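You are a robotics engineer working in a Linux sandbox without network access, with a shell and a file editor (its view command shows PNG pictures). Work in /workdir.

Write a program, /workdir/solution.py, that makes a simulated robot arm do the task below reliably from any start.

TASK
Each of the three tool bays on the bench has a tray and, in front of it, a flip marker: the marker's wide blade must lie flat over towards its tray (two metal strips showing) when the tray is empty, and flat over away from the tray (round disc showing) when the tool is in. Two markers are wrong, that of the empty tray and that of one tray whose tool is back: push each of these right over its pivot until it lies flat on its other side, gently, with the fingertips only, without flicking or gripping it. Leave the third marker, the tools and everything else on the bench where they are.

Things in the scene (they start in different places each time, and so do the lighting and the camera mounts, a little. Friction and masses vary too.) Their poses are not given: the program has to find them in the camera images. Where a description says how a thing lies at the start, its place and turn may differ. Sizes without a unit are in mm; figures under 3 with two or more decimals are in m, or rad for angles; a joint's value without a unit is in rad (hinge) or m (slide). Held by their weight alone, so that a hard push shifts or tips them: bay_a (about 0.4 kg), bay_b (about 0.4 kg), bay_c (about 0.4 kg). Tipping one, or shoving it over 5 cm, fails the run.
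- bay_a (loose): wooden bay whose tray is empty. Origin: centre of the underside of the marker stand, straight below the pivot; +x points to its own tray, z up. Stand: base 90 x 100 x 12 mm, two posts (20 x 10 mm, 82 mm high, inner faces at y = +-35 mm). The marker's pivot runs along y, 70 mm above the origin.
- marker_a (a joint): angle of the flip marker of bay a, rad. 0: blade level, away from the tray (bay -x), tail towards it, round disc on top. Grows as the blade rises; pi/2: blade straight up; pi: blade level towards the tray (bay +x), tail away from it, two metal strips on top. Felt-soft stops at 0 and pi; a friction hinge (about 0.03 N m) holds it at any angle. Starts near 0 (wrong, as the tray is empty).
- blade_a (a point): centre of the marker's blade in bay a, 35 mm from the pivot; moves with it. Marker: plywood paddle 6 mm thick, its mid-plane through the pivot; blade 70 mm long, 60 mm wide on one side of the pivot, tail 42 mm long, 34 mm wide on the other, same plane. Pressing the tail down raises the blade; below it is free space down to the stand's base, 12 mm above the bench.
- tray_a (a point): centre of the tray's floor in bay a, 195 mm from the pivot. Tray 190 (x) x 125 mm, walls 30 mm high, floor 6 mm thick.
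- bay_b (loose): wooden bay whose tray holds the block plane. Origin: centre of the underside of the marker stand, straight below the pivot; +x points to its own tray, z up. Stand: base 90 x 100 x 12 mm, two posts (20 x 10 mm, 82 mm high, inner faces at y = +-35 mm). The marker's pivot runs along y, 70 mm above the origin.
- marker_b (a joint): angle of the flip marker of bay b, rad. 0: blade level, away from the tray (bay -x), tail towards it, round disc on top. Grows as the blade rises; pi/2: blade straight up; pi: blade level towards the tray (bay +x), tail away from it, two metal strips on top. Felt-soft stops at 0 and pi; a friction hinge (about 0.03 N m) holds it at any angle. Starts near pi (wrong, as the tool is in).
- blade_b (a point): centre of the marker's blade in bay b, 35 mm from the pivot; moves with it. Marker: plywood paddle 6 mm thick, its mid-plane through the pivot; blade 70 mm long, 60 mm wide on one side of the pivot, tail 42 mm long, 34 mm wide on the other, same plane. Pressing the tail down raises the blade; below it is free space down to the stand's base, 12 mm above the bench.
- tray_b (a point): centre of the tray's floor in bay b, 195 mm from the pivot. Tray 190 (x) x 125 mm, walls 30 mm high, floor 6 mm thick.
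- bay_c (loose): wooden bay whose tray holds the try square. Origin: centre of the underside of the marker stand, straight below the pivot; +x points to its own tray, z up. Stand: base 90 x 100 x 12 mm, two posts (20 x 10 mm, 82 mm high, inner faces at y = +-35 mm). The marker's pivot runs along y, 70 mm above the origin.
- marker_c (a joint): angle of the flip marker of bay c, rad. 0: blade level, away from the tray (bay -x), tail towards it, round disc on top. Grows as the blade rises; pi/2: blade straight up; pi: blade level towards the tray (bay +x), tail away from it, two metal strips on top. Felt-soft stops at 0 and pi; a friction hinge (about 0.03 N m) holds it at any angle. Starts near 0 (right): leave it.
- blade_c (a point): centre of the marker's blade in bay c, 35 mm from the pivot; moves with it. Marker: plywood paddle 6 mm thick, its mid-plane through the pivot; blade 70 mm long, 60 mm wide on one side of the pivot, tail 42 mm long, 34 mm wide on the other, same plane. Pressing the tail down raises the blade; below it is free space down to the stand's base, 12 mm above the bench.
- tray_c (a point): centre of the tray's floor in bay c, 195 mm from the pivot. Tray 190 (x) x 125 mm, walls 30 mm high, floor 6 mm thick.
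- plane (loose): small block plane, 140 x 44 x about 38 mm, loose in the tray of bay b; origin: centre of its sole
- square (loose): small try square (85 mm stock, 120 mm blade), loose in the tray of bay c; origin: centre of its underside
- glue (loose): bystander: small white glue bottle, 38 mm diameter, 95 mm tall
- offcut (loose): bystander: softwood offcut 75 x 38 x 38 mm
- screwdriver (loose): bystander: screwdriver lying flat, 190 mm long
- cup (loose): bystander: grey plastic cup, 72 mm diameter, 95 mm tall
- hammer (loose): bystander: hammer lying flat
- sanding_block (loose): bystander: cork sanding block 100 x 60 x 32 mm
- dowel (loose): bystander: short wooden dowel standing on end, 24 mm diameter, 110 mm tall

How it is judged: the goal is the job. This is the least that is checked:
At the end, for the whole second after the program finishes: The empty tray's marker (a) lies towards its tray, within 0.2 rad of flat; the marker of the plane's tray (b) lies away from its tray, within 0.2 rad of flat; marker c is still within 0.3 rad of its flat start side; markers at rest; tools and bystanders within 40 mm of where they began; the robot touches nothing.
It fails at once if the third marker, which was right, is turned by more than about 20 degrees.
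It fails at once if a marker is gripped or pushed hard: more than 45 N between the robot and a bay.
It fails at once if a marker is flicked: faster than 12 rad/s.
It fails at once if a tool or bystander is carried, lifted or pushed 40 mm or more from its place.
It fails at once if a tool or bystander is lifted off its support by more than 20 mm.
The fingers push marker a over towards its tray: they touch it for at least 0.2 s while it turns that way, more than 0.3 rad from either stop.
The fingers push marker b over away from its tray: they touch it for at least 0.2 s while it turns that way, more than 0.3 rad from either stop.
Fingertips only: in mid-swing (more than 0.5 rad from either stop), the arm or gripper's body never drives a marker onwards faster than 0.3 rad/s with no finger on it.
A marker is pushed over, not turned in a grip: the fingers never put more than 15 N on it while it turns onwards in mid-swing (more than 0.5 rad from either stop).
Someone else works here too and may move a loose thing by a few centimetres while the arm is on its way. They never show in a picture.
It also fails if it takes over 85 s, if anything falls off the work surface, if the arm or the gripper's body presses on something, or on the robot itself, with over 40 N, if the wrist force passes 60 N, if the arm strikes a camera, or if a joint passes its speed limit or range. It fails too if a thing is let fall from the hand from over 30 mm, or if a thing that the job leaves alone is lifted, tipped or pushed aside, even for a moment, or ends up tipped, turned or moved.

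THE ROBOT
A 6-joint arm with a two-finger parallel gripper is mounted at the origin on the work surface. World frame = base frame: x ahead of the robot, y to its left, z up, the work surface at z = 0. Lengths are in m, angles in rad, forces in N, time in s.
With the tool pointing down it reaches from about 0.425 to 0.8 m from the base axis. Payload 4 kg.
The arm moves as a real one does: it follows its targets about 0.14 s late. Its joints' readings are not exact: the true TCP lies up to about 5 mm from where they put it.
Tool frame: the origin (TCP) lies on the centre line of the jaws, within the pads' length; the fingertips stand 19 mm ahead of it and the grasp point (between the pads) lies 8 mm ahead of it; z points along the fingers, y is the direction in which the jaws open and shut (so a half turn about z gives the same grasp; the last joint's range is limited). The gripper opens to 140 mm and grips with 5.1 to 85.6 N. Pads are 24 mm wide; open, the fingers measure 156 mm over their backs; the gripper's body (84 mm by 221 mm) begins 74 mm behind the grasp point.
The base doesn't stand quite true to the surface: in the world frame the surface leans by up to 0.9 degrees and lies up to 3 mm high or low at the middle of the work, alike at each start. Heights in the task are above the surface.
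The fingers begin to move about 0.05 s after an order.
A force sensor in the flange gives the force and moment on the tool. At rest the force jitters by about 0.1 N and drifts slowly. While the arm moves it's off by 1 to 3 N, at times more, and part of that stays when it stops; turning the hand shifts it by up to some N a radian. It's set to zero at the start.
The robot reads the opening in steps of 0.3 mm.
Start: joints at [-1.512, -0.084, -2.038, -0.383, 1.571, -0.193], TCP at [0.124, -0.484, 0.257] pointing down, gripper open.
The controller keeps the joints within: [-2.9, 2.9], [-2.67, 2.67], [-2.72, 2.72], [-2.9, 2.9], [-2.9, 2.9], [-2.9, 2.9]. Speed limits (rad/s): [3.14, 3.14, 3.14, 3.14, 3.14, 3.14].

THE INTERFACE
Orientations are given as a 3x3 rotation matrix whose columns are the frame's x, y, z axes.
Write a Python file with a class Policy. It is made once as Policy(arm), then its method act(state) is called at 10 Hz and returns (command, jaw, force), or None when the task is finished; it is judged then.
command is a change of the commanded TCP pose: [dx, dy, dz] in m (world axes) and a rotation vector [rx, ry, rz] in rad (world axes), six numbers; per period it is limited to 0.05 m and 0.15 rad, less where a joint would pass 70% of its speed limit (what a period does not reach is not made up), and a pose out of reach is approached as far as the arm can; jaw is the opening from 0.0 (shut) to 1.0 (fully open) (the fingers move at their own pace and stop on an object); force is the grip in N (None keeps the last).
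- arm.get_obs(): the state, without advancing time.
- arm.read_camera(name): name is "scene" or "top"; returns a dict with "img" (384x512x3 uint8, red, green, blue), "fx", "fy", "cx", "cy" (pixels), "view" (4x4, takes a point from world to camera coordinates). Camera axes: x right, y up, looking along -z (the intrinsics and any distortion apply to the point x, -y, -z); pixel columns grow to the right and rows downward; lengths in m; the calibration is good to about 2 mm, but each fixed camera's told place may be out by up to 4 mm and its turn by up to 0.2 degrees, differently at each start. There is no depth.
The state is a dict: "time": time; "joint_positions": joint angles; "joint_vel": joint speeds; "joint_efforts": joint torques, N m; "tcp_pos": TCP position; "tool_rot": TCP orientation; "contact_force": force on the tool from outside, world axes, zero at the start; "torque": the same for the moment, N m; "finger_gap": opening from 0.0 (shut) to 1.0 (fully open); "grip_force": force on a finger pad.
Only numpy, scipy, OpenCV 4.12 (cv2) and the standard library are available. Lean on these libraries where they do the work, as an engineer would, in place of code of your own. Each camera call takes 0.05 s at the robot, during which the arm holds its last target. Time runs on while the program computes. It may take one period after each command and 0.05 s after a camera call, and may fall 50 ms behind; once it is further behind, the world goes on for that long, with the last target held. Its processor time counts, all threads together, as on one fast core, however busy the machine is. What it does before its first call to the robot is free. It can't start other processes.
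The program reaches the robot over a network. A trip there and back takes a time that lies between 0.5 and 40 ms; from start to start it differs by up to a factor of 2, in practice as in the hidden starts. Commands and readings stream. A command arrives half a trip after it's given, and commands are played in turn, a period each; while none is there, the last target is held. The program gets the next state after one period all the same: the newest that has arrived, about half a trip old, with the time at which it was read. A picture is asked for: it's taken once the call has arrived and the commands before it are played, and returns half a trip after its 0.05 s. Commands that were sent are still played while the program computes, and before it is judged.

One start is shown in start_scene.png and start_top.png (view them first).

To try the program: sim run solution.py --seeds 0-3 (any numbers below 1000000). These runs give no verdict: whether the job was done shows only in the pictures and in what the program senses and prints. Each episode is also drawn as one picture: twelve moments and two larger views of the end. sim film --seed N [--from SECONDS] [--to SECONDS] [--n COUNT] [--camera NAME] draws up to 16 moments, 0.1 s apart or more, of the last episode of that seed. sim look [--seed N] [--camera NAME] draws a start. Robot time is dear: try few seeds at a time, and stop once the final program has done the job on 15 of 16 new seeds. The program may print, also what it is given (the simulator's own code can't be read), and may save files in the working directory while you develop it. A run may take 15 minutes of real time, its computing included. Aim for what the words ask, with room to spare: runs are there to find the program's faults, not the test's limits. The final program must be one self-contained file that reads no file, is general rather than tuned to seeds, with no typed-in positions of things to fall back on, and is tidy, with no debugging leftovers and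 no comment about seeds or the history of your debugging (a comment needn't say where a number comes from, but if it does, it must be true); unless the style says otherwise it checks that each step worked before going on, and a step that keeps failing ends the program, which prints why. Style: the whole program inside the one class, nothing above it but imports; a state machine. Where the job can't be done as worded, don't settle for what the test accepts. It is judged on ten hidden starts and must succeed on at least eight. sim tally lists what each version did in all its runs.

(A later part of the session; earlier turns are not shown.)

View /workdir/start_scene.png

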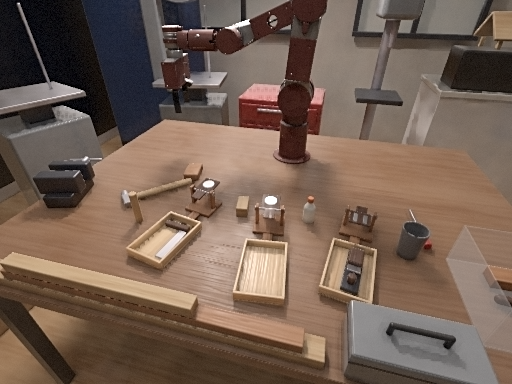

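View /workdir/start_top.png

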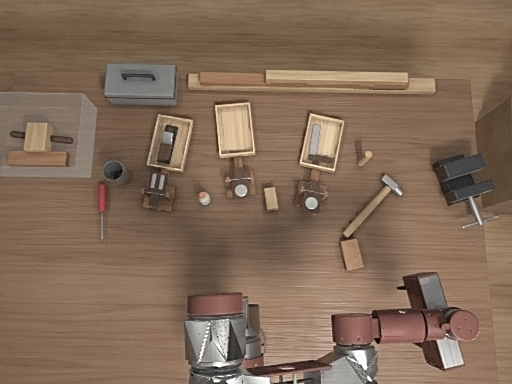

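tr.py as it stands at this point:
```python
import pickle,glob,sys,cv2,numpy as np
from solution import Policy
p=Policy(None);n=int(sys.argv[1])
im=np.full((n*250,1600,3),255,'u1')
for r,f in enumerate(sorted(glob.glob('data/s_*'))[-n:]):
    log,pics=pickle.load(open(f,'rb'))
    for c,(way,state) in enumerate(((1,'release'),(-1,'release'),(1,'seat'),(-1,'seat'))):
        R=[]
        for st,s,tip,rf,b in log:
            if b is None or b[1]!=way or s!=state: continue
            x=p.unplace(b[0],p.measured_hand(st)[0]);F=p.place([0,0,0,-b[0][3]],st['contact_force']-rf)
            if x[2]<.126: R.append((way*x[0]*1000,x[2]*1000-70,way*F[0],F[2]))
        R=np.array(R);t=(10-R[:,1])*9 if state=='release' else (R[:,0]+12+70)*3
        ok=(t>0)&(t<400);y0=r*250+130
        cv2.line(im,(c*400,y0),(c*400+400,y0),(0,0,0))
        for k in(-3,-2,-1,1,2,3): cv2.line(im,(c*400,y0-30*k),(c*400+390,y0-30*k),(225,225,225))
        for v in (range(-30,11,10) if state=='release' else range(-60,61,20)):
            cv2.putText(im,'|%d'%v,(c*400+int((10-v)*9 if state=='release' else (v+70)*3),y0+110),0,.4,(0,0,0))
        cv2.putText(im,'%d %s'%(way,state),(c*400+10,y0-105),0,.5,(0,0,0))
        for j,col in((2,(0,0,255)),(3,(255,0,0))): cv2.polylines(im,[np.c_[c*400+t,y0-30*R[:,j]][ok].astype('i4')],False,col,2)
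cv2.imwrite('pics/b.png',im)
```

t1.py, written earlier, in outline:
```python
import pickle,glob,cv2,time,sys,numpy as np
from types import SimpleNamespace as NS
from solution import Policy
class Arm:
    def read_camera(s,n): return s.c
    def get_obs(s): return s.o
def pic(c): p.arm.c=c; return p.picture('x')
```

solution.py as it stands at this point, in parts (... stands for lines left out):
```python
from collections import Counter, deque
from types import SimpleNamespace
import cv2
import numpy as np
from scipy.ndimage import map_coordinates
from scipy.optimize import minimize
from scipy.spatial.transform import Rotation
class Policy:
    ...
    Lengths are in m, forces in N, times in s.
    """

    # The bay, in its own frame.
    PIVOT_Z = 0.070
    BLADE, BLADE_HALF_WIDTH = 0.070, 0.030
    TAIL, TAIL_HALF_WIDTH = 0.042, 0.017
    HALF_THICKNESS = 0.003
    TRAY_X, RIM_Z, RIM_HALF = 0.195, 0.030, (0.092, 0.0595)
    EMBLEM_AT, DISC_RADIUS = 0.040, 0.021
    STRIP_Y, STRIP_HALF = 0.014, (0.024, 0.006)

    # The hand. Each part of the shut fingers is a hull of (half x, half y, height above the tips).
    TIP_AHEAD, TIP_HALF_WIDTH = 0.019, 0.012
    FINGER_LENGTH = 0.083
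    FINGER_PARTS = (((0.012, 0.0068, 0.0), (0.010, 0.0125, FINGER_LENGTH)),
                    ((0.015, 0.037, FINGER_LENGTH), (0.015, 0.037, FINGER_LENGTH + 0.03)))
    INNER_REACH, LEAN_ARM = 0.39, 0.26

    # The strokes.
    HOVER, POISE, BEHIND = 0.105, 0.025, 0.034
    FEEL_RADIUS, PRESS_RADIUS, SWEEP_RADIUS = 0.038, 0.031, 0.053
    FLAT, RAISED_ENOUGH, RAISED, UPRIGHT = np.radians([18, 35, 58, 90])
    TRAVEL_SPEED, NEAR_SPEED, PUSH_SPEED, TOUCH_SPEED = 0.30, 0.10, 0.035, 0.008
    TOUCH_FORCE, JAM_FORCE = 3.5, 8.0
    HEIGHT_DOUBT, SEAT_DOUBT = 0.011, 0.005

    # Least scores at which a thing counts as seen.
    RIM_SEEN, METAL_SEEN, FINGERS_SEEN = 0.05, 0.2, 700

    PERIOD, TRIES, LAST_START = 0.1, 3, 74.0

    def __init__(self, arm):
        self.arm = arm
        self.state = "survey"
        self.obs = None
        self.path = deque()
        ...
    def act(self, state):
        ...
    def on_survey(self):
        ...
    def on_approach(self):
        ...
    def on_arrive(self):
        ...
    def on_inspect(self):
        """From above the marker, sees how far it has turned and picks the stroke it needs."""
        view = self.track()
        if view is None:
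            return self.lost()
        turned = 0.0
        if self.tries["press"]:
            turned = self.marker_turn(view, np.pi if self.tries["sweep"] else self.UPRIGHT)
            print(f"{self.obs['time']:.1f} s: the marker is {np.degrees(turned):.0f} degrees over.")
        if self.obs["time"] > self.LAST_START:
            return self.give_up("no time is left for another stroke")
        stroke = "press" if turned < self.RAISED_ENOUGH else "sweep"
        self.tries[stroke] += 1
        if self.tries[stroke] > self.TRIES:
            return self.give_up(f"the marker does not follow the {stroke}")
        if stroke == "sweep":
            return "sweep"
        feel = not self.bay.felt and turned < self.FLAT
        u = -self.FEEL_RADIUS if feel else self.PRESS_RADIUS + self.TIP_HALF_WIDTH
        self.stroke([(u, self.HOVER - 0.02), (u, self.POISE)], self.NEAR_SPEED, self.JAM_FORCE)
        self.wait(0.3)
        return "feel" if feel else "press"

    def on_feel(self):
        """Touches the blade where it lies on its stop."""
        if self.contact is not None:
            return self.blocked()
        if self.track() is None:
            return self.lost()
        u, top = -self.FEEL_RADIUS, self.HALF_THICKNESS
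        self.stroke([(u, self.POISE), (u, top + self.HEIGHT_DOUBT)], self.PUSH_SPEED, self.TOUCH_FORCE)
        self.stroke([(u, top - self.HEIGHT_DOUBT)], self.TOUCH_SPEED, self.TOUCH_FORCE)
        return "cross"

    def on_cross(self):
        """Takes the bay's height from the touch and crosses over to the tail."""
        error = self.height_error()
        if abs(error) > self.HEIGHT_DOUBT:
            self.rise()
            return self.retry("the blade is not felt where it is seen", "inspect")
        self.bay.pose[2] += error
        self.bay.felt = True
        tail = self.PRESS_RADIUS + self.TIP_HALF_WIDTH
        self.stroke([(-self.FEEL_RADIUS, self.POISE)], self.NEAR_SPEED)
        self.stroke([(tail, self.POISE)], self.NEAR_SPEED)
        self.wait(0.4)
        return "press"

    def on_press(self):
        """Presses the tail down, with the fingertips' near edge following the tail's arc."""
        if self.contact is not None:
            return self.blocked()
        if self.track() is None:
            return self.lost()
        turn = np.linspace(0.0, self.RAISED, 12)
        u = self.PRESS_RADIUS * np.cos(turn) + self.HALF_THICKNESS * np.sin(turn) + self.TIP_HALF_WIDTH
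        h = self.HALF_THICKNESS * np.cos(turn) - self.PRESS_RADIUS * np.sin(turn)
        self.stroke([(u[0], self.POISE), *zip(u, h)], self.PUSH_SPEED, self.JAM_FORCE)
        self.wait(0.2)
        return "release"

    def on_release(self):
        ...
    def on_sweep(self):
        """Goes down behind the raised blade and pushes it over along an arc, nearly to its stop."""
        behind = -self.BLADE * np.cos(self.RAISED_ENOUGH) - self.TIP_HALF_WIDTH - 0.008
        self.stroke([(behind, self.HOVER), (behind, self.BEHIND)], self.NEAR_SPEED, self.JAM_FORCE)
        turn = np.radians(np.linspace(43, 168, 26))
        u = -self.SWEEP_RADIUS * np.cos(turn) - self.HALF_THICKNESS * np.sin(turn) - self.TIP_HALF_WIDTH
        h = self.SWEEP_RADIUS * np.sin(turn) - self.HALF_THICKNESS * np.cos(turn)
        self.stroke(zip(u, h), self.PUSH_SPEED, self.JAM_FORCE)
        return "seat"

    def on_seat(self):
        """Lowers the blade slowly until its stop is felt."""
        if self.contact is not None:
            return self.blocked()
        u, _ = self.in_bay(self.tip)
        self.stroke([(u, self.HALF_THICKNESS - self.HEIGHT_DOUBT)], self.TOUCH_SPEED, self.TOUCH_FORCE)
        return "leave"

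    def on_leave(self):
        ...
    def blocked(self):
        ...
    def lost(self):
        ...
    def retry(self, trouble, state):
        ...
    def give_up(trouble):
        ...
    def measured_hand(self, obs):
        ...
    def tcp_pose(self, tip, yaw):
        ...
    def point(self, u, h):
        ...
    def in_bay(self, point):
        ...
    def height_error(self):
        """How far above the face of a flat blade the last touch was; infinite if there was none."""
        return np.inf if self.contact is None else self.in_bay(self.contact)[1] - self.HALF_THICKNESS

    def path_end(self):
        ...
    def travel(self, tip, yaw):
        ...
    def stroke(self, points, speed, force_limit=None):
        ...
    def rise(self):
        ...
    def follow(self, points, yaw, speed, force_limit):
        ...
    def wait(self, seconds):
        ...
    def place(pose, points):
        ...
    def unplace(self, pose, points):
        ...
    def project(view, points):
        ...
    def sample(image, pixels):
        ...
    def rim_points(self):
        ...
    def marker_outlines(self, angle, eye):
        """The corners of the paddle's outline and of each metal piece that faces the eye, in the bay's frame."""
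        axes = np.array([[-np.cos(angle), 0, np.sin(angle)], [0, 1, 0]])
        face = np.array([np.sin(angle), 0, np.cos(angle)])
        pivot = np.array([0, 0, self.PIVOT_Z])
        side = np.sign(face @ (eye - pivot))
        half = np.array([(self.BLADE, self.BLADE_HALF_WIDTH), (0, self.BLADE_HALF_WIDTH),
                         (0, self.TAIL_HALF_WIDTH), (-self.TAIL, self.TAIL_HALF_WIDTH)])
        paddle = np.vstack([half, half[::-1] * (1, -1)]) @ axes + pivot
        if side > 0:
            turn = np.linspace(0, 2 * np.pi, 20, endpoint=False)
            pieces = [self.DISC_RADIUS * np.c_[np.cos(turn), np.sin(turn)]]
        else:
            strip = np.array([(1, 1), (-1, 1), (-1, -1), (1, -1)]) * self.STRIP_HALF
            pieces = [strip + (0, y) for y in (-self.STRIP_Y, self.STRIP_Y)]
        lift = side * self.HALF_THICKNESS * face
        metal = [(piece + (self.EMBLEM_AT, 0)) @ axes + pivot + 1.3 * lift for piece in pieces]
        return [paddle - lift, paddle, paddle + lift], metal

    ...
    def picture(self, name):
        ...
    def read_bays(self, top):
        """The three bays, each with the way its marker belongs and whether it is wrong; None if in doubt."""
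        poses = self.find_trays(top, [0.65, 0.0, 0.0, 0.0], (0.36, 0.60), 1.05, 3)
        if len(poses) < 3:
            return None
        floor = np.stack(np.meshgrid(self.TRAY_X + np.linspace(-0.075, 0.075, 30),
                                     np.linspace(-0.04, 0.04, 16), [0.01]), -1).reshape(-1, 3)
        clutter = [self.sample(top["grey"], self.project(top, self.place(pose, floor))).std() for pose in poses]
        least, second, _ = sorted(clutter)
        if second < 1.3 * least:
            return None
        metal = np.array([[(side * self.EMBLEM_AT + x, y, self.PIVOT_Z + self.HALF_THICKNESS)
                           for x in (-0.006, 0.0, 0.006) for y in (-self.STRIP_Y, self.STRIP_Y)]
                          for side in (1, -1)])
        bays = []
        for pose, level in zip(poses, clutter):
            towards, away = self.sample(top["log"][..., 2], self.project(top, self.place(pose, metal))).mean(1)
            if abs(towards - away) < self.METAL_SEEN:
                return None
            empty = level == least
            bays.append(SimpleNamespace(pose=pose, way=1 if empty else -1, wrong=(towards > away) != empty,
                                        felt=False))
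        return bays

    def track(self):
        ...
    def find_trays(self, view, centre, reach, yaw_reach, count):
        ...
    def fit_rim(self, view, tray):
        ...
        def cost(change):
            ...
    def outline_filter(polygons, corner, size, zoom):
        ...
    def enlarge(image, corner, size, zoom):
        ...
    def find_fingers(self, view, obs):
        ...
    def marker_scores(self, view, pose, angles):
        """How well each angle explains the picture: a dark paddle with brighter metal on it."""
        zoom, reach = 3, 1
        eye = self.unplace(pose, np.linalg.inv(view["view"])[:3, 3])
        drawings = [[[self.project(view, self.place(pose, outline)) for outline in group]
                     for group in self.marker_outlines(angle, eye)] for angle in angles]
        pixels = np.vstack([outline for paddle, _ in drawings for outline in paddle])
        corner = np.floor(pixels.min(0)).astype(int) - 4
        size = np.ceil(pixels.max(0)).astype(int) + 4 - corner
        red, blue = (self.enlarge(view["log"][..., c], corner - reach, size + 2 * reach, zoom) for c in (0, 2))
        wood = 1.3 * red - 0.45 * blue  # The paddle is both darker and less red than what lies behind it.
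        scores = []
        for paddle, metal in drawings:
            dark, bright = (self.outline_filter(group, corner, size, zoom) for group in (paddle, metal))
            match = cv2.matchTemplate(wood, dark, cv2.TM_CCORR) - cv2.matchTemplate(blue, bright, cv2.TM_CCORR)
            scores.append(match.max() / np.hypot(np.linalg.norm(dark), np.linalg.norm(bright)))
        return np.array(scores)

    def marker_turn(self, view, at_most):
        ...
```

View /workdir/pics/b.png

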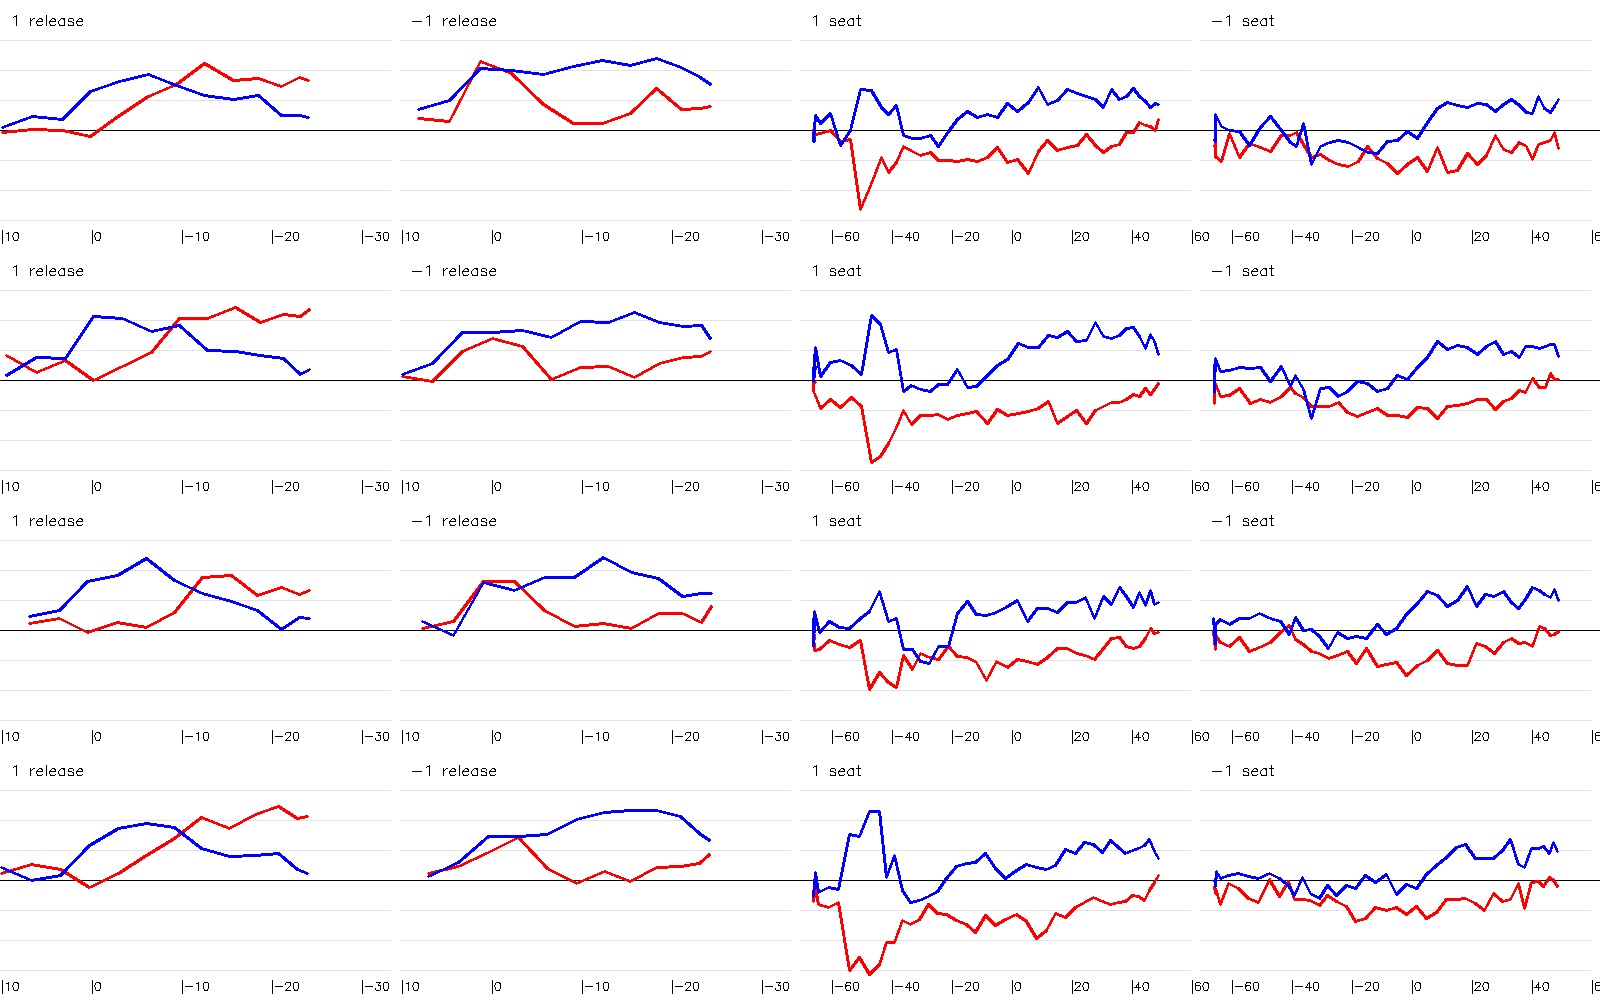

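```bash
cd /workdir; python3 - <<'E'
s=open('solution.py').read()
def rep(a,b):
    global s
    assert a in s,a
    s=s.replace(a,b)
a=s.index('        turn = np.linspace(0.0, self.RAISED, 12)');b=s.index('        self.wait(0.2)\n        return "release"')
s=s[:a]+'''        self.stroke([(self.OVER_TAIL, self.POISE), (self.OVER_TAIL, 0.010)], self.PUSH_SPEED, self.JAM_FORCE)
        self.stroke([(u + self.TIP_HALF_WIDTH, h) for u, h in self.PRESS_PATH], self.PRESS_SPEED, self.JAM_FORCE)
'''+s[b:]
rep('''"""Presses the tail down, with the fingertips' near edge following the tail's arc."""''','''"""Presses the tail down until the blade stands at about 60 degrees."""''')
rep('''    HOVER, POISE, BEHIND = 0.105, 0.025, 0.034
    FEEL_RADIUS, PRESS_RADIUS, SWEEP_RADIUS = 0.038, 0.031, 0.053
    FLAT, RAISED_ENOUGH, RAISED, UPRIGHT = np.radians([18, 35, 58, 90])
    TRAVEL_SPEED, NEAR_SPEED, PUSH_SPEED, TOUCH_SPEED = 0.30, 0.10, 0.035, 0.008
''','''    HOVER, POISE = 0.105, 0.025
    OVER_BLADE, OVER_TAIL = -0.038, 0.038
    # (u, h) of the fingertips' pushing edge. The press drops more steeply than the tail's arc and the
    # sweep climbs as it meets the blade, so that friction does not drag the light bay along.
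    PRESS_PATH = ((0.026, 0.0), (0.025, -0.008), (0.023, -0.016), (0.0195, -0.028))
    SWEEP_ENTRY = ((-0.063, 0.026), (-0.052, 0.027))
    SWEEP_RADIUS, SWEEP_ARC = 0.053, np.radians([55, 168])
    FLAT, RAISED_ENOUGH, UPRIGHT = np.radians([18, 35, 90])
    TRAVEL_SPEED, NEAR_SPEED, PUSH_SPEED, PRESS_SPEED, TOUCH_SPEED = 0.30, 0.10, 0.035, 0.02, 0.008
''')
rep("u = -self.FEEL_RADIUS if feel else self.PRESS_RADIUS + self.TIP_HALF_WIDTH","u = self.OVER_BLADE if feel else self.OVER_TAIL")
rep("u, top = -self.FEEL_RADIUS, self.HALF_THICKNESS","u, top = self.OVER_BLADE, self.METAL_TOP")
rep('''        tail = self.PRESS_RADIUS + self.TIP_HALF_WIDTH
        self.stroke([(-self.FEEL_RADIUS, self.POISE)], self.NEAR_SPEED)
        self.stroke([(tail, self.POISE)], self.NEAR_SPEED)
''','''        self.stroke([(self.OVER_BLADE, self.POISE)], self.NEAR_SPEED)
        self.stroke([(self.OVER_TAIL, self.POISE)], self.NEAR_SPEED)
''')
a=s.index('        behind = -self.BLADE');b=s.index('        return "seat"')
s=s[:a]+'''        turn = np.linspace(*self.SWEEP_ARC, 24)
        arc = np.c_[-self.SWEEP_RADIUS * np.cos(turn) - self.HALF_THICKNESS * np.sin(turn),
                    self.SWEEP_RADIUS * np.sin(turn) - self.HALF_THICKNESS * np.cos(turn)]
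        points = np.vstack([self.SWEEP_ENTRY, arc]) - (self.TIP_HALF_WIDTH, 0.0)
        self.stroke([(points[0, 0], self.HOVER), points[0]], self.NEAR_SPEED, self.JAM_FORCE)
        self.stroke(points, self.PUSH_SPEED, self.JAM_FORCE)
'''+s[b:]
rep("    HALF_THICKNESS = 0.003\n","    HALF_THICKNESS, METAL_TOP = 0.003, 0.0045\n")
rep("(u, self.HALF_THICKNESS - self.HEIGHT_DOUBT)","(u, self.METAL_TOP - self.HEIGHT_DOUBT)")
rep("[1] - self.HALF_THICKNESS","[1] - self.METAL_TOP")
rep("How far above the face of a flat blade","How far above the metal on a flat blade")
rep('''        lift = side * self.HALF_THICKNESS * face
        metal = [(piece + (self.EMBLEM_AT, 0)) @ axes + pivot + 1.3 * lift for piece in pieces]
        return [paddle - lift, paddle, paddle + lift], metal''','''        metal = [(piece + (self.EMBLEM_AT, 0)) @ axes + pivot + side * self.METAL_TOP * face for piece in pieces]
        return [paddle + k * self.HALF_THICKNESS * face for k in (-1, 0, 1)], metal''')
rep("y, self.PIVOT_Z + self.HALF_THICKNESS)","y, self.PIVOT_Z + self.METAL_TOP)")
s=s.replace("EMBLEM_AT","METAL_AT")
open('solution.py','w').write(s)
E
cat solution.py logger.txt > dev.py; sim run dev.py --seeds 2,3,10,11; python3 an.py 4; python3 tr.py 4
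```

View /workdir/pics/a.png

View /workdir/pics/b.png

```text
seed 2: ran (54.13 s, 0.29 s of it while the program computed)
  peaks (forces smoothed over 0.04 s; joint_speed as a share of its limit): {'wrist_N': 12.29, 'joint_speed': 0.19}
  printed:
    15.5 s: the marker is 60 degrees over.
      way -1 pose [ 5.134e-01 -8.300e-03  5.000e-04  1.740e-02] r 0.514 seat err 0.5 shift [-0.1 -0.3] ptp [0.2 0.2] 4 in[-5  6  2] fe[0 0 0] pr[ 2 -1  3] in[-1  0  0]
    23.1 s: the marker lies on its stop.
    39.0 s: the marker is 60 degrees over.
      way 1 pose [0.4322 0.2637 0.0006 0.0611] r 0.506 seat err -0.5 shift [ 0.2 -0.3] ptp [0.4 0.4] 4 in[-4  2 -2] fe[ 1 -1  2] pr[ 1  0 -1] in[ 0  0 -2]
    46.8 s: the marker lies on its stop.
    Done: every marker agrees with its tray.
    s_1799214534745_10140
seed 3: ran (52.43 s, 0.34 s of it while the program computed)
  peaks (forces smoothed over 0.04 s; joint_speed as a share of its limit): {'wrist_N': 9.49, 'joint_speed': 0.19}
  printed:
    14.8 s: the marker is 63 degrees over.
      way -1 pose [ 0.5423 -0.255   0.0013 -0.1079] r 0.599 seat err 0.4 shift [-1.  -0.6] ptp [0.2 0.2] 4 in[ 0  8 -1] fe[ 0  1 -3] pr[ 1 -1  5] in[ 0  0 -1]
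    22.3 s: the marker lies on its stop.
    38.2 s: the marker is 45 degrees over.
      way 1 pose [ 0.4924  0.0201  0.0009 -0.2324] r 0.493 seat err -0.4 shift [-1.  -0.4] ptp [0.2 0.2] 4 in[ 1  8 -6] fe[ 0 -1  2] pr[ 2  1 -1] in[0 0 0]
    46.0 s: the marker lies on its stop.
    Done: every marker agrees with its tray.
    s_1799214534208_10144
seed 10: ran (53.41 s, 0.34 s of it while the program computed)
  peaks (forces smoothed over 0.04 s; joint_speed as a share of its limit): {'wrist_N': 12.86, 'joint_speed': 0.27}
  printed:
    15.4 s: the marker is 63 degrees over.
      way -1 pose [ 0.426  -0.0077  0.001  -0.1854] r 0.426 seat err 0.4 shift [ 0.4 -0.4] ptp [0.4 0.4] 4 in[ 3  2 -1] fe[-1 -1  2] pr[1 0 2] in[ 1  1 -4]
    23.0 s: the marker lies on its stop.
    38.6 s: the marker is 51 degrees over.
      way 1 pose [ 0.3944  0.2156  0.0009 -0.3356] r 0.449 seat err -0.4 shift [ 0.9 -0.3] ptp [0.4 0.6] 4 in[4 0 4] fe[-1  0  1] pr[ 1  0 -1] in[ 0 -1  4]
    46.3 s: the marker lies on its stop.
    Done: every marker agrees with its tray.
    s_1799214536491_10142
seed 11: ran (53.7 s, 0.33 s of it while the program computed)
  peaks (forces smoothed over 0.04 s; joint_speed as a share of its limit): {'wrist_N': 7.36, 'joint_speed': 0.21}
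  printed:
    15.1 s: the marker is 60 degrees over.
      way -1 pose [ 0.5462 -0.2898  0.0015  0.1398] r 0.618 seat err 0.4 shift [-1.5 -1.4] ptp [0.4 0.4] 4 in[7 7 0] fe[-1  0  0] pr[ 1  1 -2] in[ 0 -1  6]
    22.7 s: the marker lies on its stop.
    39.1 s: the marker is 39 degrees over.
      way 1 pose [ 0.4825  0.1575  0.0006 -0.0943] r 0.508 seat err -0.4 shift [-1.8 -1. ] ptp [0.4 0.4] 4 in[8 4 2] fe[-1  0  1] pr[ 1  1 -5] in[0 0 3]
    46.7 s: the marker lies on its stop.
    Done: every marker agrees with its tray.
    s_1799214536191_10146
seed 2 drawn, picture: /workdir/pics/film_24_2.png
seed 3 drawn, picture: /workdir/pics/film_24_3.png
seed 10 drawn, picture: /workdir/pics/film_24_10.png
seed 11 drawn, picture: /workdir/pics/film_24_11.png
4 run
1799214534208_10144.pkl -1cro=1.3 -1rel=3.1 -1sea=2.4 -1lea=1.9 1cro=1.1 1rel=2.3 1sea=1.6 1lea=2.7 q3 -2.52 [0.2 0.1 0.1] [-0.2  0.2 -0.1]
1799214534745_10140.pkl -1cro=3.5 -1rel=2.8 -1sea=1.7 -1lea=1.0 1cro=1.0 1rel=2.0 1sea=1.9 1lea=1.6 q3 -2.45 [0.2 0.  0.1] [-0.3  0.1 -0. ]
1799214536191_10146.pkl -1cro=0.9 -1rel=2.7 -1sea=1.7 -1lea=1.7 1cro=0.8 1rel=2.5 1sea=1.6 1lea=0.9 q3 -2.46 [0.3 0.1 0. ] [-0.3  0.1 -0.3]
1799214536491_10142.pkl -1cro=0.9 -1rel=3.7 -1sea=2.0 -1lea=1.5 1cro=0.9 1rel=2.4 1sea=1.6 1lea=1.8 q3 -2.66 [ 0.2 -0.2 -0. ] [-0.2  0.2  0. ]
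```

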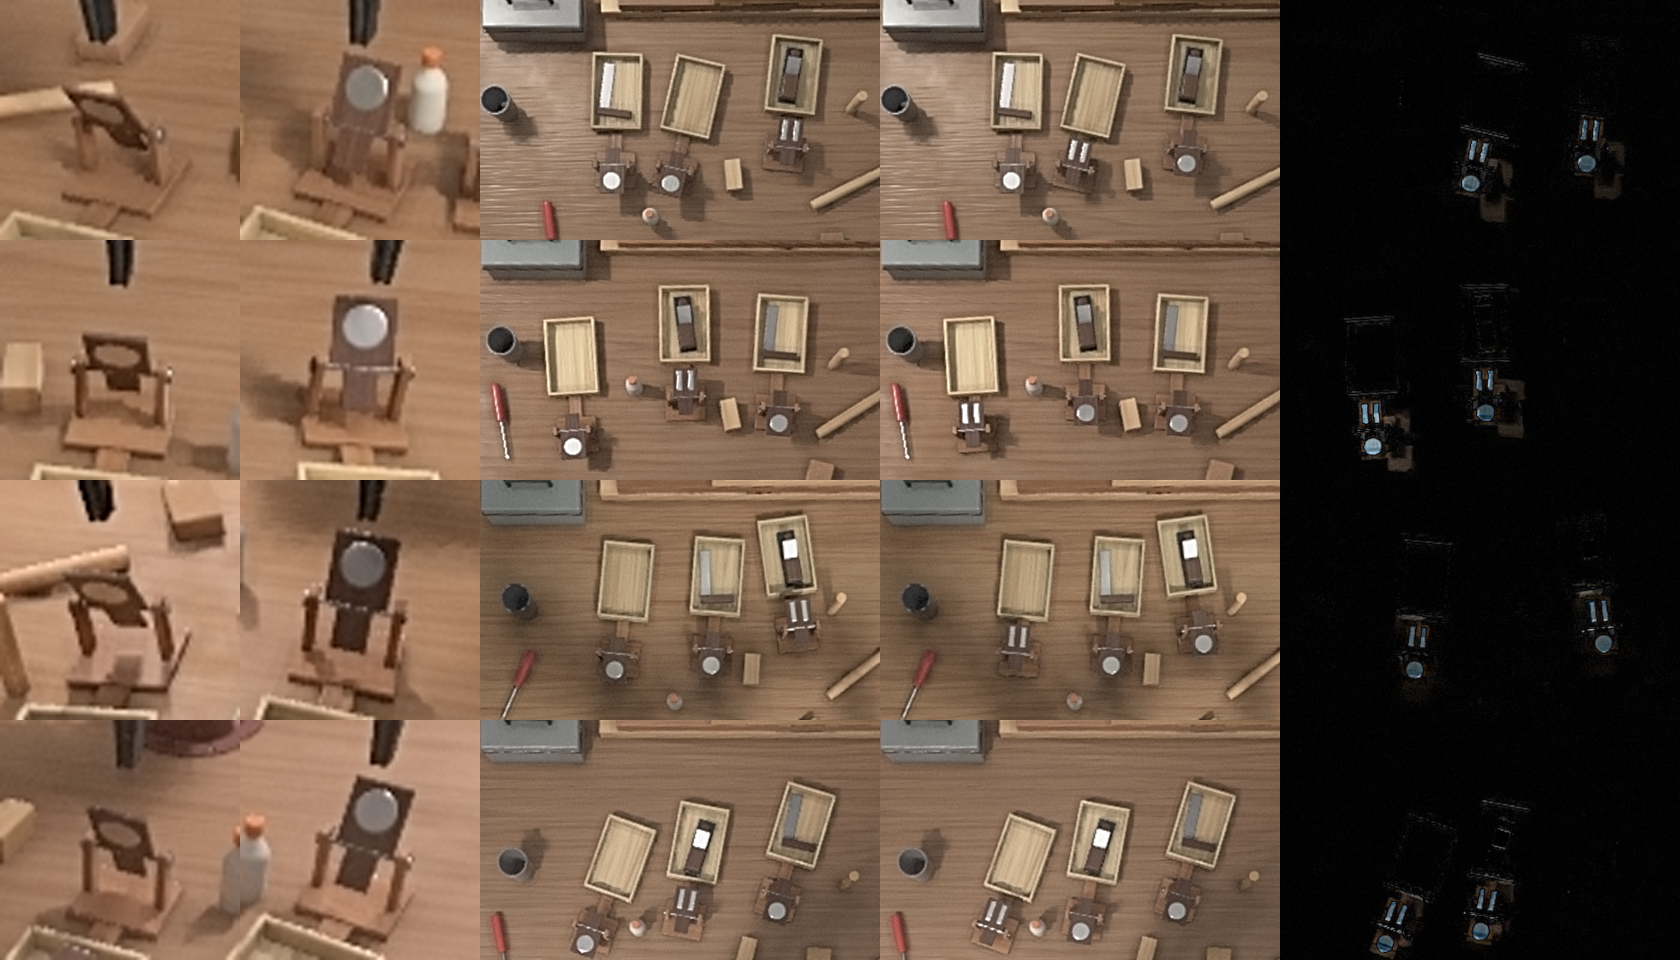

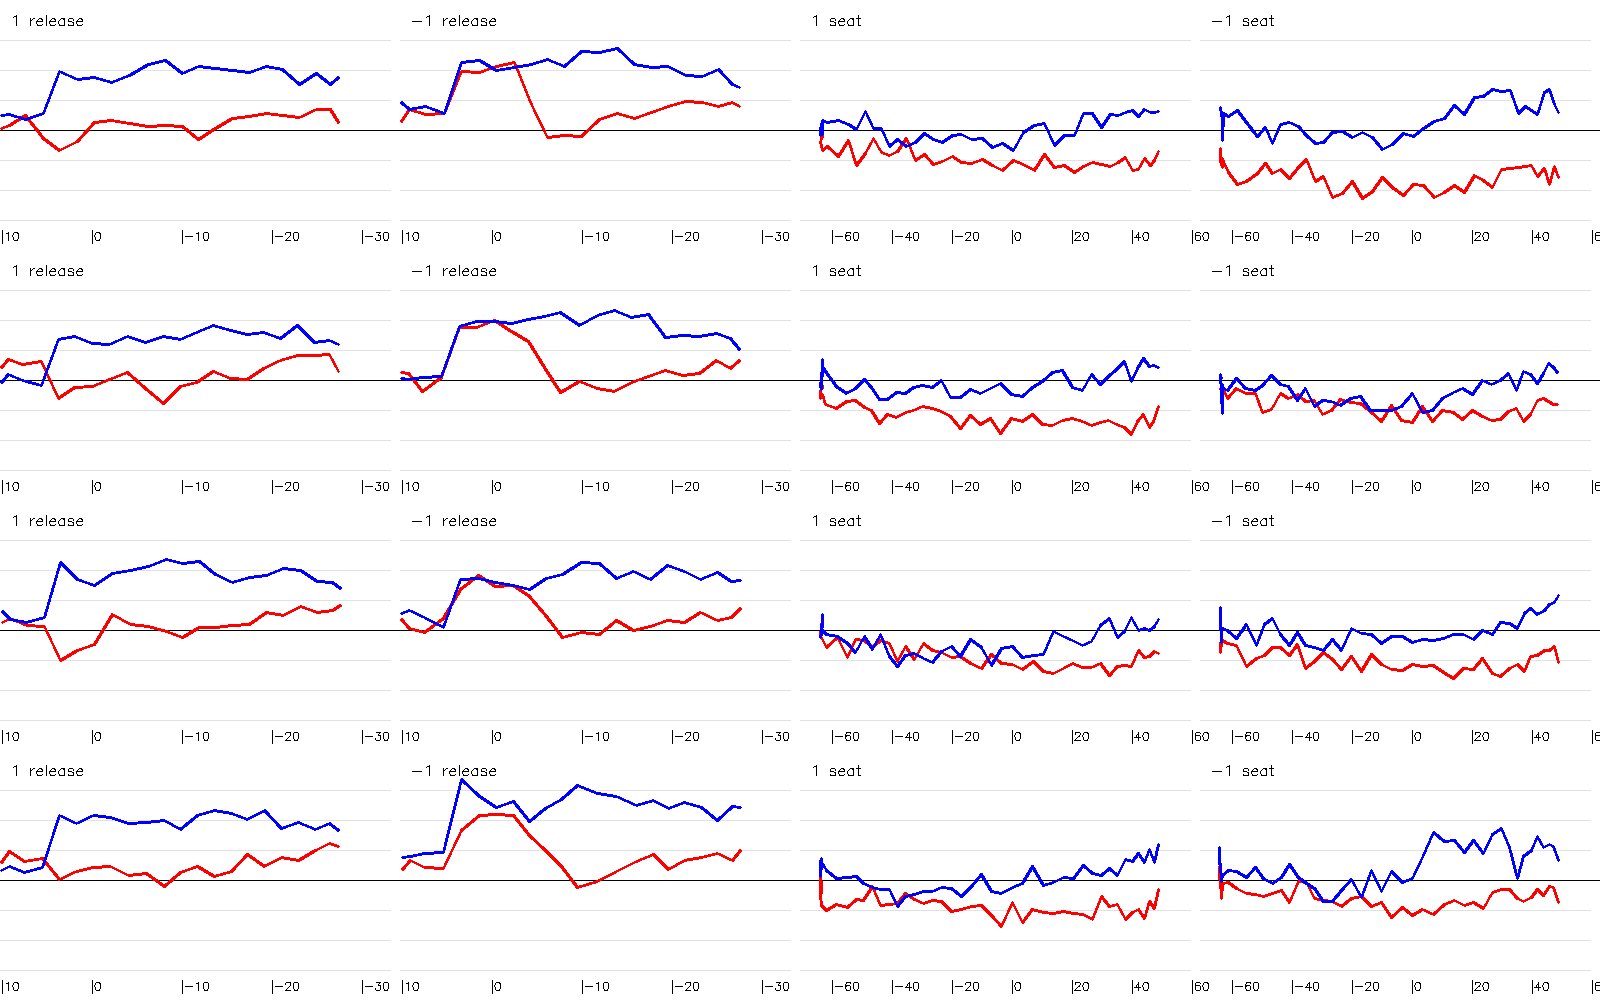

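```bash
cd /workdir; cat > t3.py <<'E'
from t1 import *
def score(v,pose): return p.sample(v['ridge'],p.project(v,p.place(pose,p.rim_points()+[.195,0,0]))).mean()
S=[]
def test(v,pose):
    t=np.r_[p.place(pose,[.195,0,0]),pose[3]];best=p.find_trays(v,t,(.075,.075),.35,1)[0];t=np.r_[p.place(best,[.195,0,0]),best[3]]
    f=[]
    for dx,dy,rx,ry in((.04,0,.033,.07),(-.04,0,.033,.07),(0,.04,.07,.033),(0,-.04,.07,.033)):
        r=p.find_trays(v,t+[dx,dy,0,0],(rx,ry),.35,1)
        if r and np.linalg.norm((r[0]-best)[:2])>.004: f.append(score(v,r[0]))
    S.append((score(v,best),max(f,default=0)))
p.RIM_SEEN=.01
for f in sorted(glob.glob('data/g_*')):
    d=pickle.load(open(f,'rb'));top,sc=pic(d['top']),pic(d['scene'])
    for b in p.read_bays(top): test(sc,b.pose)
FS=[]
for f in sorted(glob.glob('data/s_*')):
    for q in pickle.load(open(f,'rb'))[1]:
        if q['name']=='scene':
            v=pic(q['cam']);FS.append(p.find_fingers(v,q['obs'])[1])
            if q['state']=='press': test(v,q['bay']['pose'])
S=np.array(S)*1000;print(S[np.argsort(S[:,1]/S[:,0])[-8:]],S[:,0].min(),np.sort(FS)[:5])
E
python3 t3.py
```

```text
[[ 89.   58.6]
 [ 97.9  64.7]
 [ 89.   58.8]
 [ 89.6  60.4]
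 [104.9  70.9]
 [101.4  69.3]
 [109.2  78.2]
 [ 72.3  54.3]] 70.84284 [1092.4 1286.  1305.3 1356.3 1381.8]
```

```bash
cd /workdir; sed -i 's/np.radians(\[18, 35, 90\])/np.radians([18, 28, 90])/; s/0.02, 0.008$/0.02, 0.006/; s/= 0.1, 3, 74.0/= 0.1, 3, 69.0/; s/= 0.05, 0.2, 700/= 0.045, 0.2, 700/' solution.py
python3 - <<'E'
s=open('/workdir/solution.py').read()
def rep(a,b):
    global s
    assert a in s,a
    s=s.replace(a,b)
rep('''    PERIOD, TRIES, LAST_START = 0.1, 3, 69.0
''','''    PERIOD, TRIES = 0.1, 3
    LAST_START = 69.0  # A stroke begun later would leave no time to finish.
''')
rep('''    INNER_REACH, LEAN_ARM = 0.39, 0.26
''','''    INNER_REACH, LEAN_ARM = 0.39, 0.26  # Inside this reach the hand leans, by one radian per LEAN_ARM.
''')
rep('''    HEIGHT_DOUBT, SEAT_DOUBT = 0.011, 0.005
''','''    HEIGHT_DOUBT, SEAT_DOUBT = 0.011, 0.005  # How far off a blade's height may be before and after it is felt.
''')
rep('''        scores = []
        for paddle''','''        scores = []
        for paddle''')
open('/workdir/solution.py','w').write(s)
E
sed -n 20,235p solution.py; sim run solution.py --seeds 100-103
```

```text
    level from the pivot towards the side where the blade must end, h is above the pivot.
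    Lengths are in m, forces in N, times in s.
    """

    # The bay, in its own frame.
    PIVOT_Z = 0.070
    BLADE, BLADE_HALF_WIDTH = 0.070, 0.030
    TAIL, TAIL_HALF_WIDTH = 0.042, 0.017
    HALF_THICKNESS, METAL_TOP = 0.003, 0.0045
    TRAY_X, RIM_Z, RIM_HALF = 0.195, 0.030, (0.092, 0.0595)
    METAL_AT, DISC_RADIUS = 0.040, 0.021
    STRIP_Y, STRIP_HALF = 0.014, (0.024, 0.006)

    # The hand. Each part of the shut fingers is a hull of (half x, half y, height above the tips).
    TIP_AHEAD, TIP_HALF_WIDTH = 0.019, 0.012
    FINGER_LENGTH = 0.083
    FINGER_PARTS = (((0.012, 0.0068, 0.0), (0.010, 0.0125, FINGER_LENGTH)),
                    ((0.015, 0.037, FINGER_LENGTH), (0.015, 0.037, FINGER_LENGTH + 0.03)))
    INNER_REACH, LEAN_ARM = 0.39, 0.26  # Inside this reach the hand leans, by one radian per LEAN_ARM.

    # The strokes.
    HOVER, POISE = 0.105, 0.025
    OVER_BLADE, OVER_TAIL = -0.038, 0.038
    # (u, h) of the fingertips' pushing edge. The press drops more steeply than the tail's arc and the
    # sweep climbs as it meets the blade, so that friction does not drag the light bay along.
    PRESS_PATH = ((0.026, 0.0), (0.025, -0.008), (0.023, -0.016), (0.0195, -0.028))
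    SWEEP_ENTRY = ((-0.063, 0.026), (-0.052, 0.027))
    SWEEP_RADIUS, SWEEP_ARC = 0.053, np.radians([55, 168])
    FLAT, RAISED_ENOUGH, UPRIGHT = np.radians([18, 28, 90])
    TRAVEL_SPEED, NEAR_SPEED, PUSH_SPEED, PRESS_SPEED, TOUCH_SPEED = 0.30, 0.10, 0.035, 0.02, 0.006
    TOUCH_FORCE, JAM_FORCE = 3.5, 8.0
    HEIGHT_DOUBT, SEAT_DOUBT = 0.011, 0.005  # How far off a blade's height may be before and after it is felt.

    # Least scores at which a thing counts as seen.
    RIM_SEEN, METAL_SEEN, FINGERS_SEEN = 0.045, 0.2, 700

    PERIOD, TRIES = 0.1, 3
    LAST_START = 69.0  # A stroke begun later would leave no time to finish.

    def __init__(self, arm):
        self.arm = arm
        self.state = "survey"
        self.obs = None
        self.path = deque()
        self.tip = self.yaw = self.home = None
        self.rest_force = np.zeros(3)
        self.force_limit = None
        self.contact = None
        self.view_shifts = []
        self.todo = []
        self.bay = None
        self.surveys = 0
        self.tries = Counter()

    # ---------------------------------------------------------------- state machine

    def act(self, state):
        """Plays the planned path; when it ends or meets its force limit, runs the next state."""
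        self.obs = state
        if self.path and self.force_limit is not None:
            if np.linalg.norm(state["contact_force"] - self.rest_force) > self.force_limit:
                self.contact = self.measured_hand(state)[0]
                self.path.clear()
        while not self.path:
            if self.state == "done":
                return None
            self.state = getattr(self, "on_" + self.state)()
        old_pos, old_rot = self.tcp_pose(self.tip, self.yaw)
        self.tip, self.yaw = self.path.popleft()
        pos, rot = self.tcp_pose(self.tip, self.yaw)
        return np.r_[pos - old_pos, (rot * old_rot.inv()).as_rotvec()], 0.0, 10.0

    def on_survey(self):
        """With the arm aside, lists the wrong markers: the plan at first, the proof at the end."""
        if self.home is None:
            self.home = self.tip, self.yaw = self.measured_hand(self.obs)
        bays = self.read_bays(self.picture("top"))
        if bays is None:
            self.wait(0.5)
            return self.retry("the top camera does not clearly show three bays, one of them empty", "survey")
        self.todo = sorted((bay for bay in bays if bay.wrong), key=lambda bay: bay.pose[1])
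        self.surveys += 1
        if not self.todo:
            print("Done: every marker agrees with its tray.")
            return "done"
        if self.surveys > 2:
            return self.give_up("a marker still shows the wrong side")
        return "approach"

    def on_approach(self):
        """Travels to above the next wrong marker, or aside when none is left."""
        if not self.todo:
            self.bay = None
            self.travel(*self.home)
            self.wait(0.3)
            return "survey"
        self.bay = self.todo.pop(0)
        self.tries.clear()
        self.view_shifts.clear()
        self.travel(self.point(0.0, self.HOVER), self.bay.pose[3])
        self.wait(0.8)
        return "arrive"

    def on_arrive(self):
        """The arm has settled on its target, so its reading tells where that target is."""
        self.tip, self.yaw = self.measured_hand(self.obs)
        return "inspect"

    def on_inspect(self):
        """From above the marker, sees how far it has turned and picks the stroke it needs."""
        view = self.track()
        if view is None:
            return self.lost()
        turned = 0.0
        if self.tries["press"]:
            turned = self.marker_turn(view, np.pi if self.tries["sweep"] else self.UPRIGHT)
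            print(f"{self.obs['time']:.1f} s: the marker is {np.degrees(turned):.0f} degrees over.")
        if self.obs["time"] > self.LAST_START:
            return self.give_up("no time is left for another stroke")
        stroke = "press" if turned < self.RAISED_ENOUGH else "sweep"
        self.tries[stroke] += 1
        if self.tries[stroke] > self.TRIES:
            return self.give_up(f"the marker does not follow the {stroke}")
        if stroke == "sweep":
            return "sweep"
        feel = not self.bay.felt and turned < self.FLAT
        u = self.OVER_BLADE if feel else self.OVER_TAIL
        self.stroke([(u, self.HOVER - 0.02), (u, self.POISE)], self.NEAR_SPEED, self.JAM_FORCE)
        self.wait(0.3)
        return "feel" if feel else "press"

    def on_feel(self):
        """Touches the blade where it lies on its stop."""
        if self.contact is not None:
            return self.blocked()
        if self.track() is None:
            return self.lost()
        u, top = self.OVER_BLADE, self.METAL_TOP
        self.stroke([(u, self.POISE), (u, top + self.HEIGHT_DOUBT)], self.PUSH_SPEED, self.TOUCH_FORCE)
        self.stroke([(u, top - self.HEIGHT_DOUBT)], self.TOUCH_SPEED, self.TOUCH_FORCE)
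        return "cross"

    def on_cross(self):
        """Takes the bay's height from the touch and crosses over to the tail."""
        error = self.height_error()
        if abs(error) > self.HEIGHT_DOUBT:
            self.rise()
            return self.retry("the blade is not felt where it is seen", "inspect")
        self.bay.pose[2] += error
        self.bay.felt = True
        self.stroke([(self.OVER_BLADE, self.POISE)], self.NEAR_SPEED)
        self.stroke([(self.OVER_TAIL, self.POISE)], self.NEAR_SPEED)
        self.wait(0.4)
        return "press"

    def on_press(self):
        """Presses the tail down until the blade stands at about 60 degrees."""
        if self.contact is not None:
            return self.blocked()
        if self.track() is None:
            return self.lost()
        self.stroke([(self.OVER_TAIL, self.POISE), (self.OVER_TAIL, 0.010)], self.PUSH_SPEED, self.JAM_FORCE)
        self.stroke([(u + self.TIP_HALF_WIDTH, h) for u, h in self.PRESS_PATH], self.PRESS_SPEED, self.JAM_FORCE)
        self.wait(0.2)
        return "release"

    def on_release(self):
        """Backs off the tail before rising, so as not to drag it up again."""
        u, h = self.in_bay(self.tip)
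        self.stroke([(u + 0.010, h + 0.006)], self.PUSH_SPEED)
        self.rise()
        return "inspect"

    def on_sweep(self):
        """Goes down behind the raised blade and pushes it over along an arc, nearly to its stop."""
        turn = np.linspace(*self.SWEEP_ARC, 24)
        arc = np.c_[-self.SWEEP_RADIUS * np.cos(turn) - self.HALF_THICKNESS * np.sin(turn),
                    self.SWEEP_RADIUS * np.sin(turn) - self.HALF_THICKNESS * np.cos(turn)]
        points = np.vstack([self.SWEEP_ENTRY, arc]) - (self.TIP_HALF_WIDTH, 0.0)
        self.stroke([(points[0, 0], self.HOVER), points[0]], self.NEAR_SPEED, self.JAM_FORCE)
        self.stroke(points, self.PUSH_SPEED, self.JAM_FORCE)
        return "seat"

    def on_seat(self):
        """Lowers the blade slowly until its stop is felt."""
        if self.contact is not None:
            return self.blocked()
        u, _ = self.in_bay(self.tip)
        self.stroke([(u, self.METAL_TOP - self.HEIGHT_DOUBT)], self.TOUCH_SPEED, self.TOUCH_FORCE)
        return "leave"

    def on_leave(self):
        """The marker is seated if the stop was felt at the height of a flat blade."""
        seated = abs(self.height_error()) < self.SEAT_DOUBT
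        self.rise()
        if not seated:
            return self.retry("the blade is not felt on its stop", "inspect")
        print(f"{self.obs['time']:.1f} s: the marker lies on its stop.")
        return "approach"

    def blocked(self):
        self.rise()
        return self.retry("the fingers meet something in their way", "inspect")

    def lost(self):
        self.rise()
        return self.retry("the scene camera does not show the bay", "inspect")

    def retry(self, trouble, state):
        self.tries[trouble] += 1
        if self.tries[trouble] >= self.TRIES:
            return self.give_up(trouble)
        print(f"Trying again: {trouble}.")
        return state

    @staticmethod
seed 100: ran (54.86 s, 0.33 s of it while the program computed)
  peaks (forces smoothed over 0.04 s; joint_speed as a share of its limit): {'wrist_N': 8.76, 'joint_speed': 0.19}
  printed:
    14.9 s: the marker is 57 degrees over.
    23.1 s: the marker lies on its stop.
    40.0 s: the marker is 69 degrees over.
    48.0 s: the marker lies on its stop.
    Done: every marker agrees with its tray.
seed 101: ran (56.29 s, 0.29 s of it while the program computed)
  peaks (forces smoothed over 0.04 s; joint_speed as a share of its limit): {'wrist_N': 8.02, 'joint_speed': 0.19}
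  printed:
    15.2 s: the marker is 57 degrees over.
    23.4 s: the marker lies on its stop.
    41.0 s: the marker is 63 degrees over.
    49.0 s: the marker lies on its stop.
    Done: every marker agrees with its tray.
seed 102: ran (54.52 s, 0.34 s of it while the program computed)
  peaks (forces smoothed over 0.04 s; joint_speed as a share of its limit): {'wrist_N': 9.05, 'joint_speed': 0.19}
  printed:
    15.7 s: the marker is 63 degrees over.
    23.8 s: the marker lies on its stop.
    39.8 s: the marker is 48 degrees over.
    48.0 s: the marker lies on its stop.
    Done: every marker agrees with its tray.
seed 103: ran (56.0 s, 0.3 s of it while the program computed)
  peaks (forces smoothed over 0.04 s; joint_speed as a share of its limit): {'wrist_N': 7.47, 'joint_speed': 0.25}
  printed:
    15.7 s: the marker is 54 degrees over.
    23.8 s: the marker lies on its stop.
    40.9 s: the marker is 63 degrees over.
    48.9 s: the marker lies on its stop.
    Done: every marker agrees with its tray.
seed 100 drawn, picture: /workdir/pics/film_28_100.png
seed 101 drawn, picture: /workdir/pics/film_28_101.png
seed 102 drawn, picture: /workdir/pics/film_28_102.png
seed 103 drawn, picture: /workdir/pics/film_28_103.png
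4 run
```

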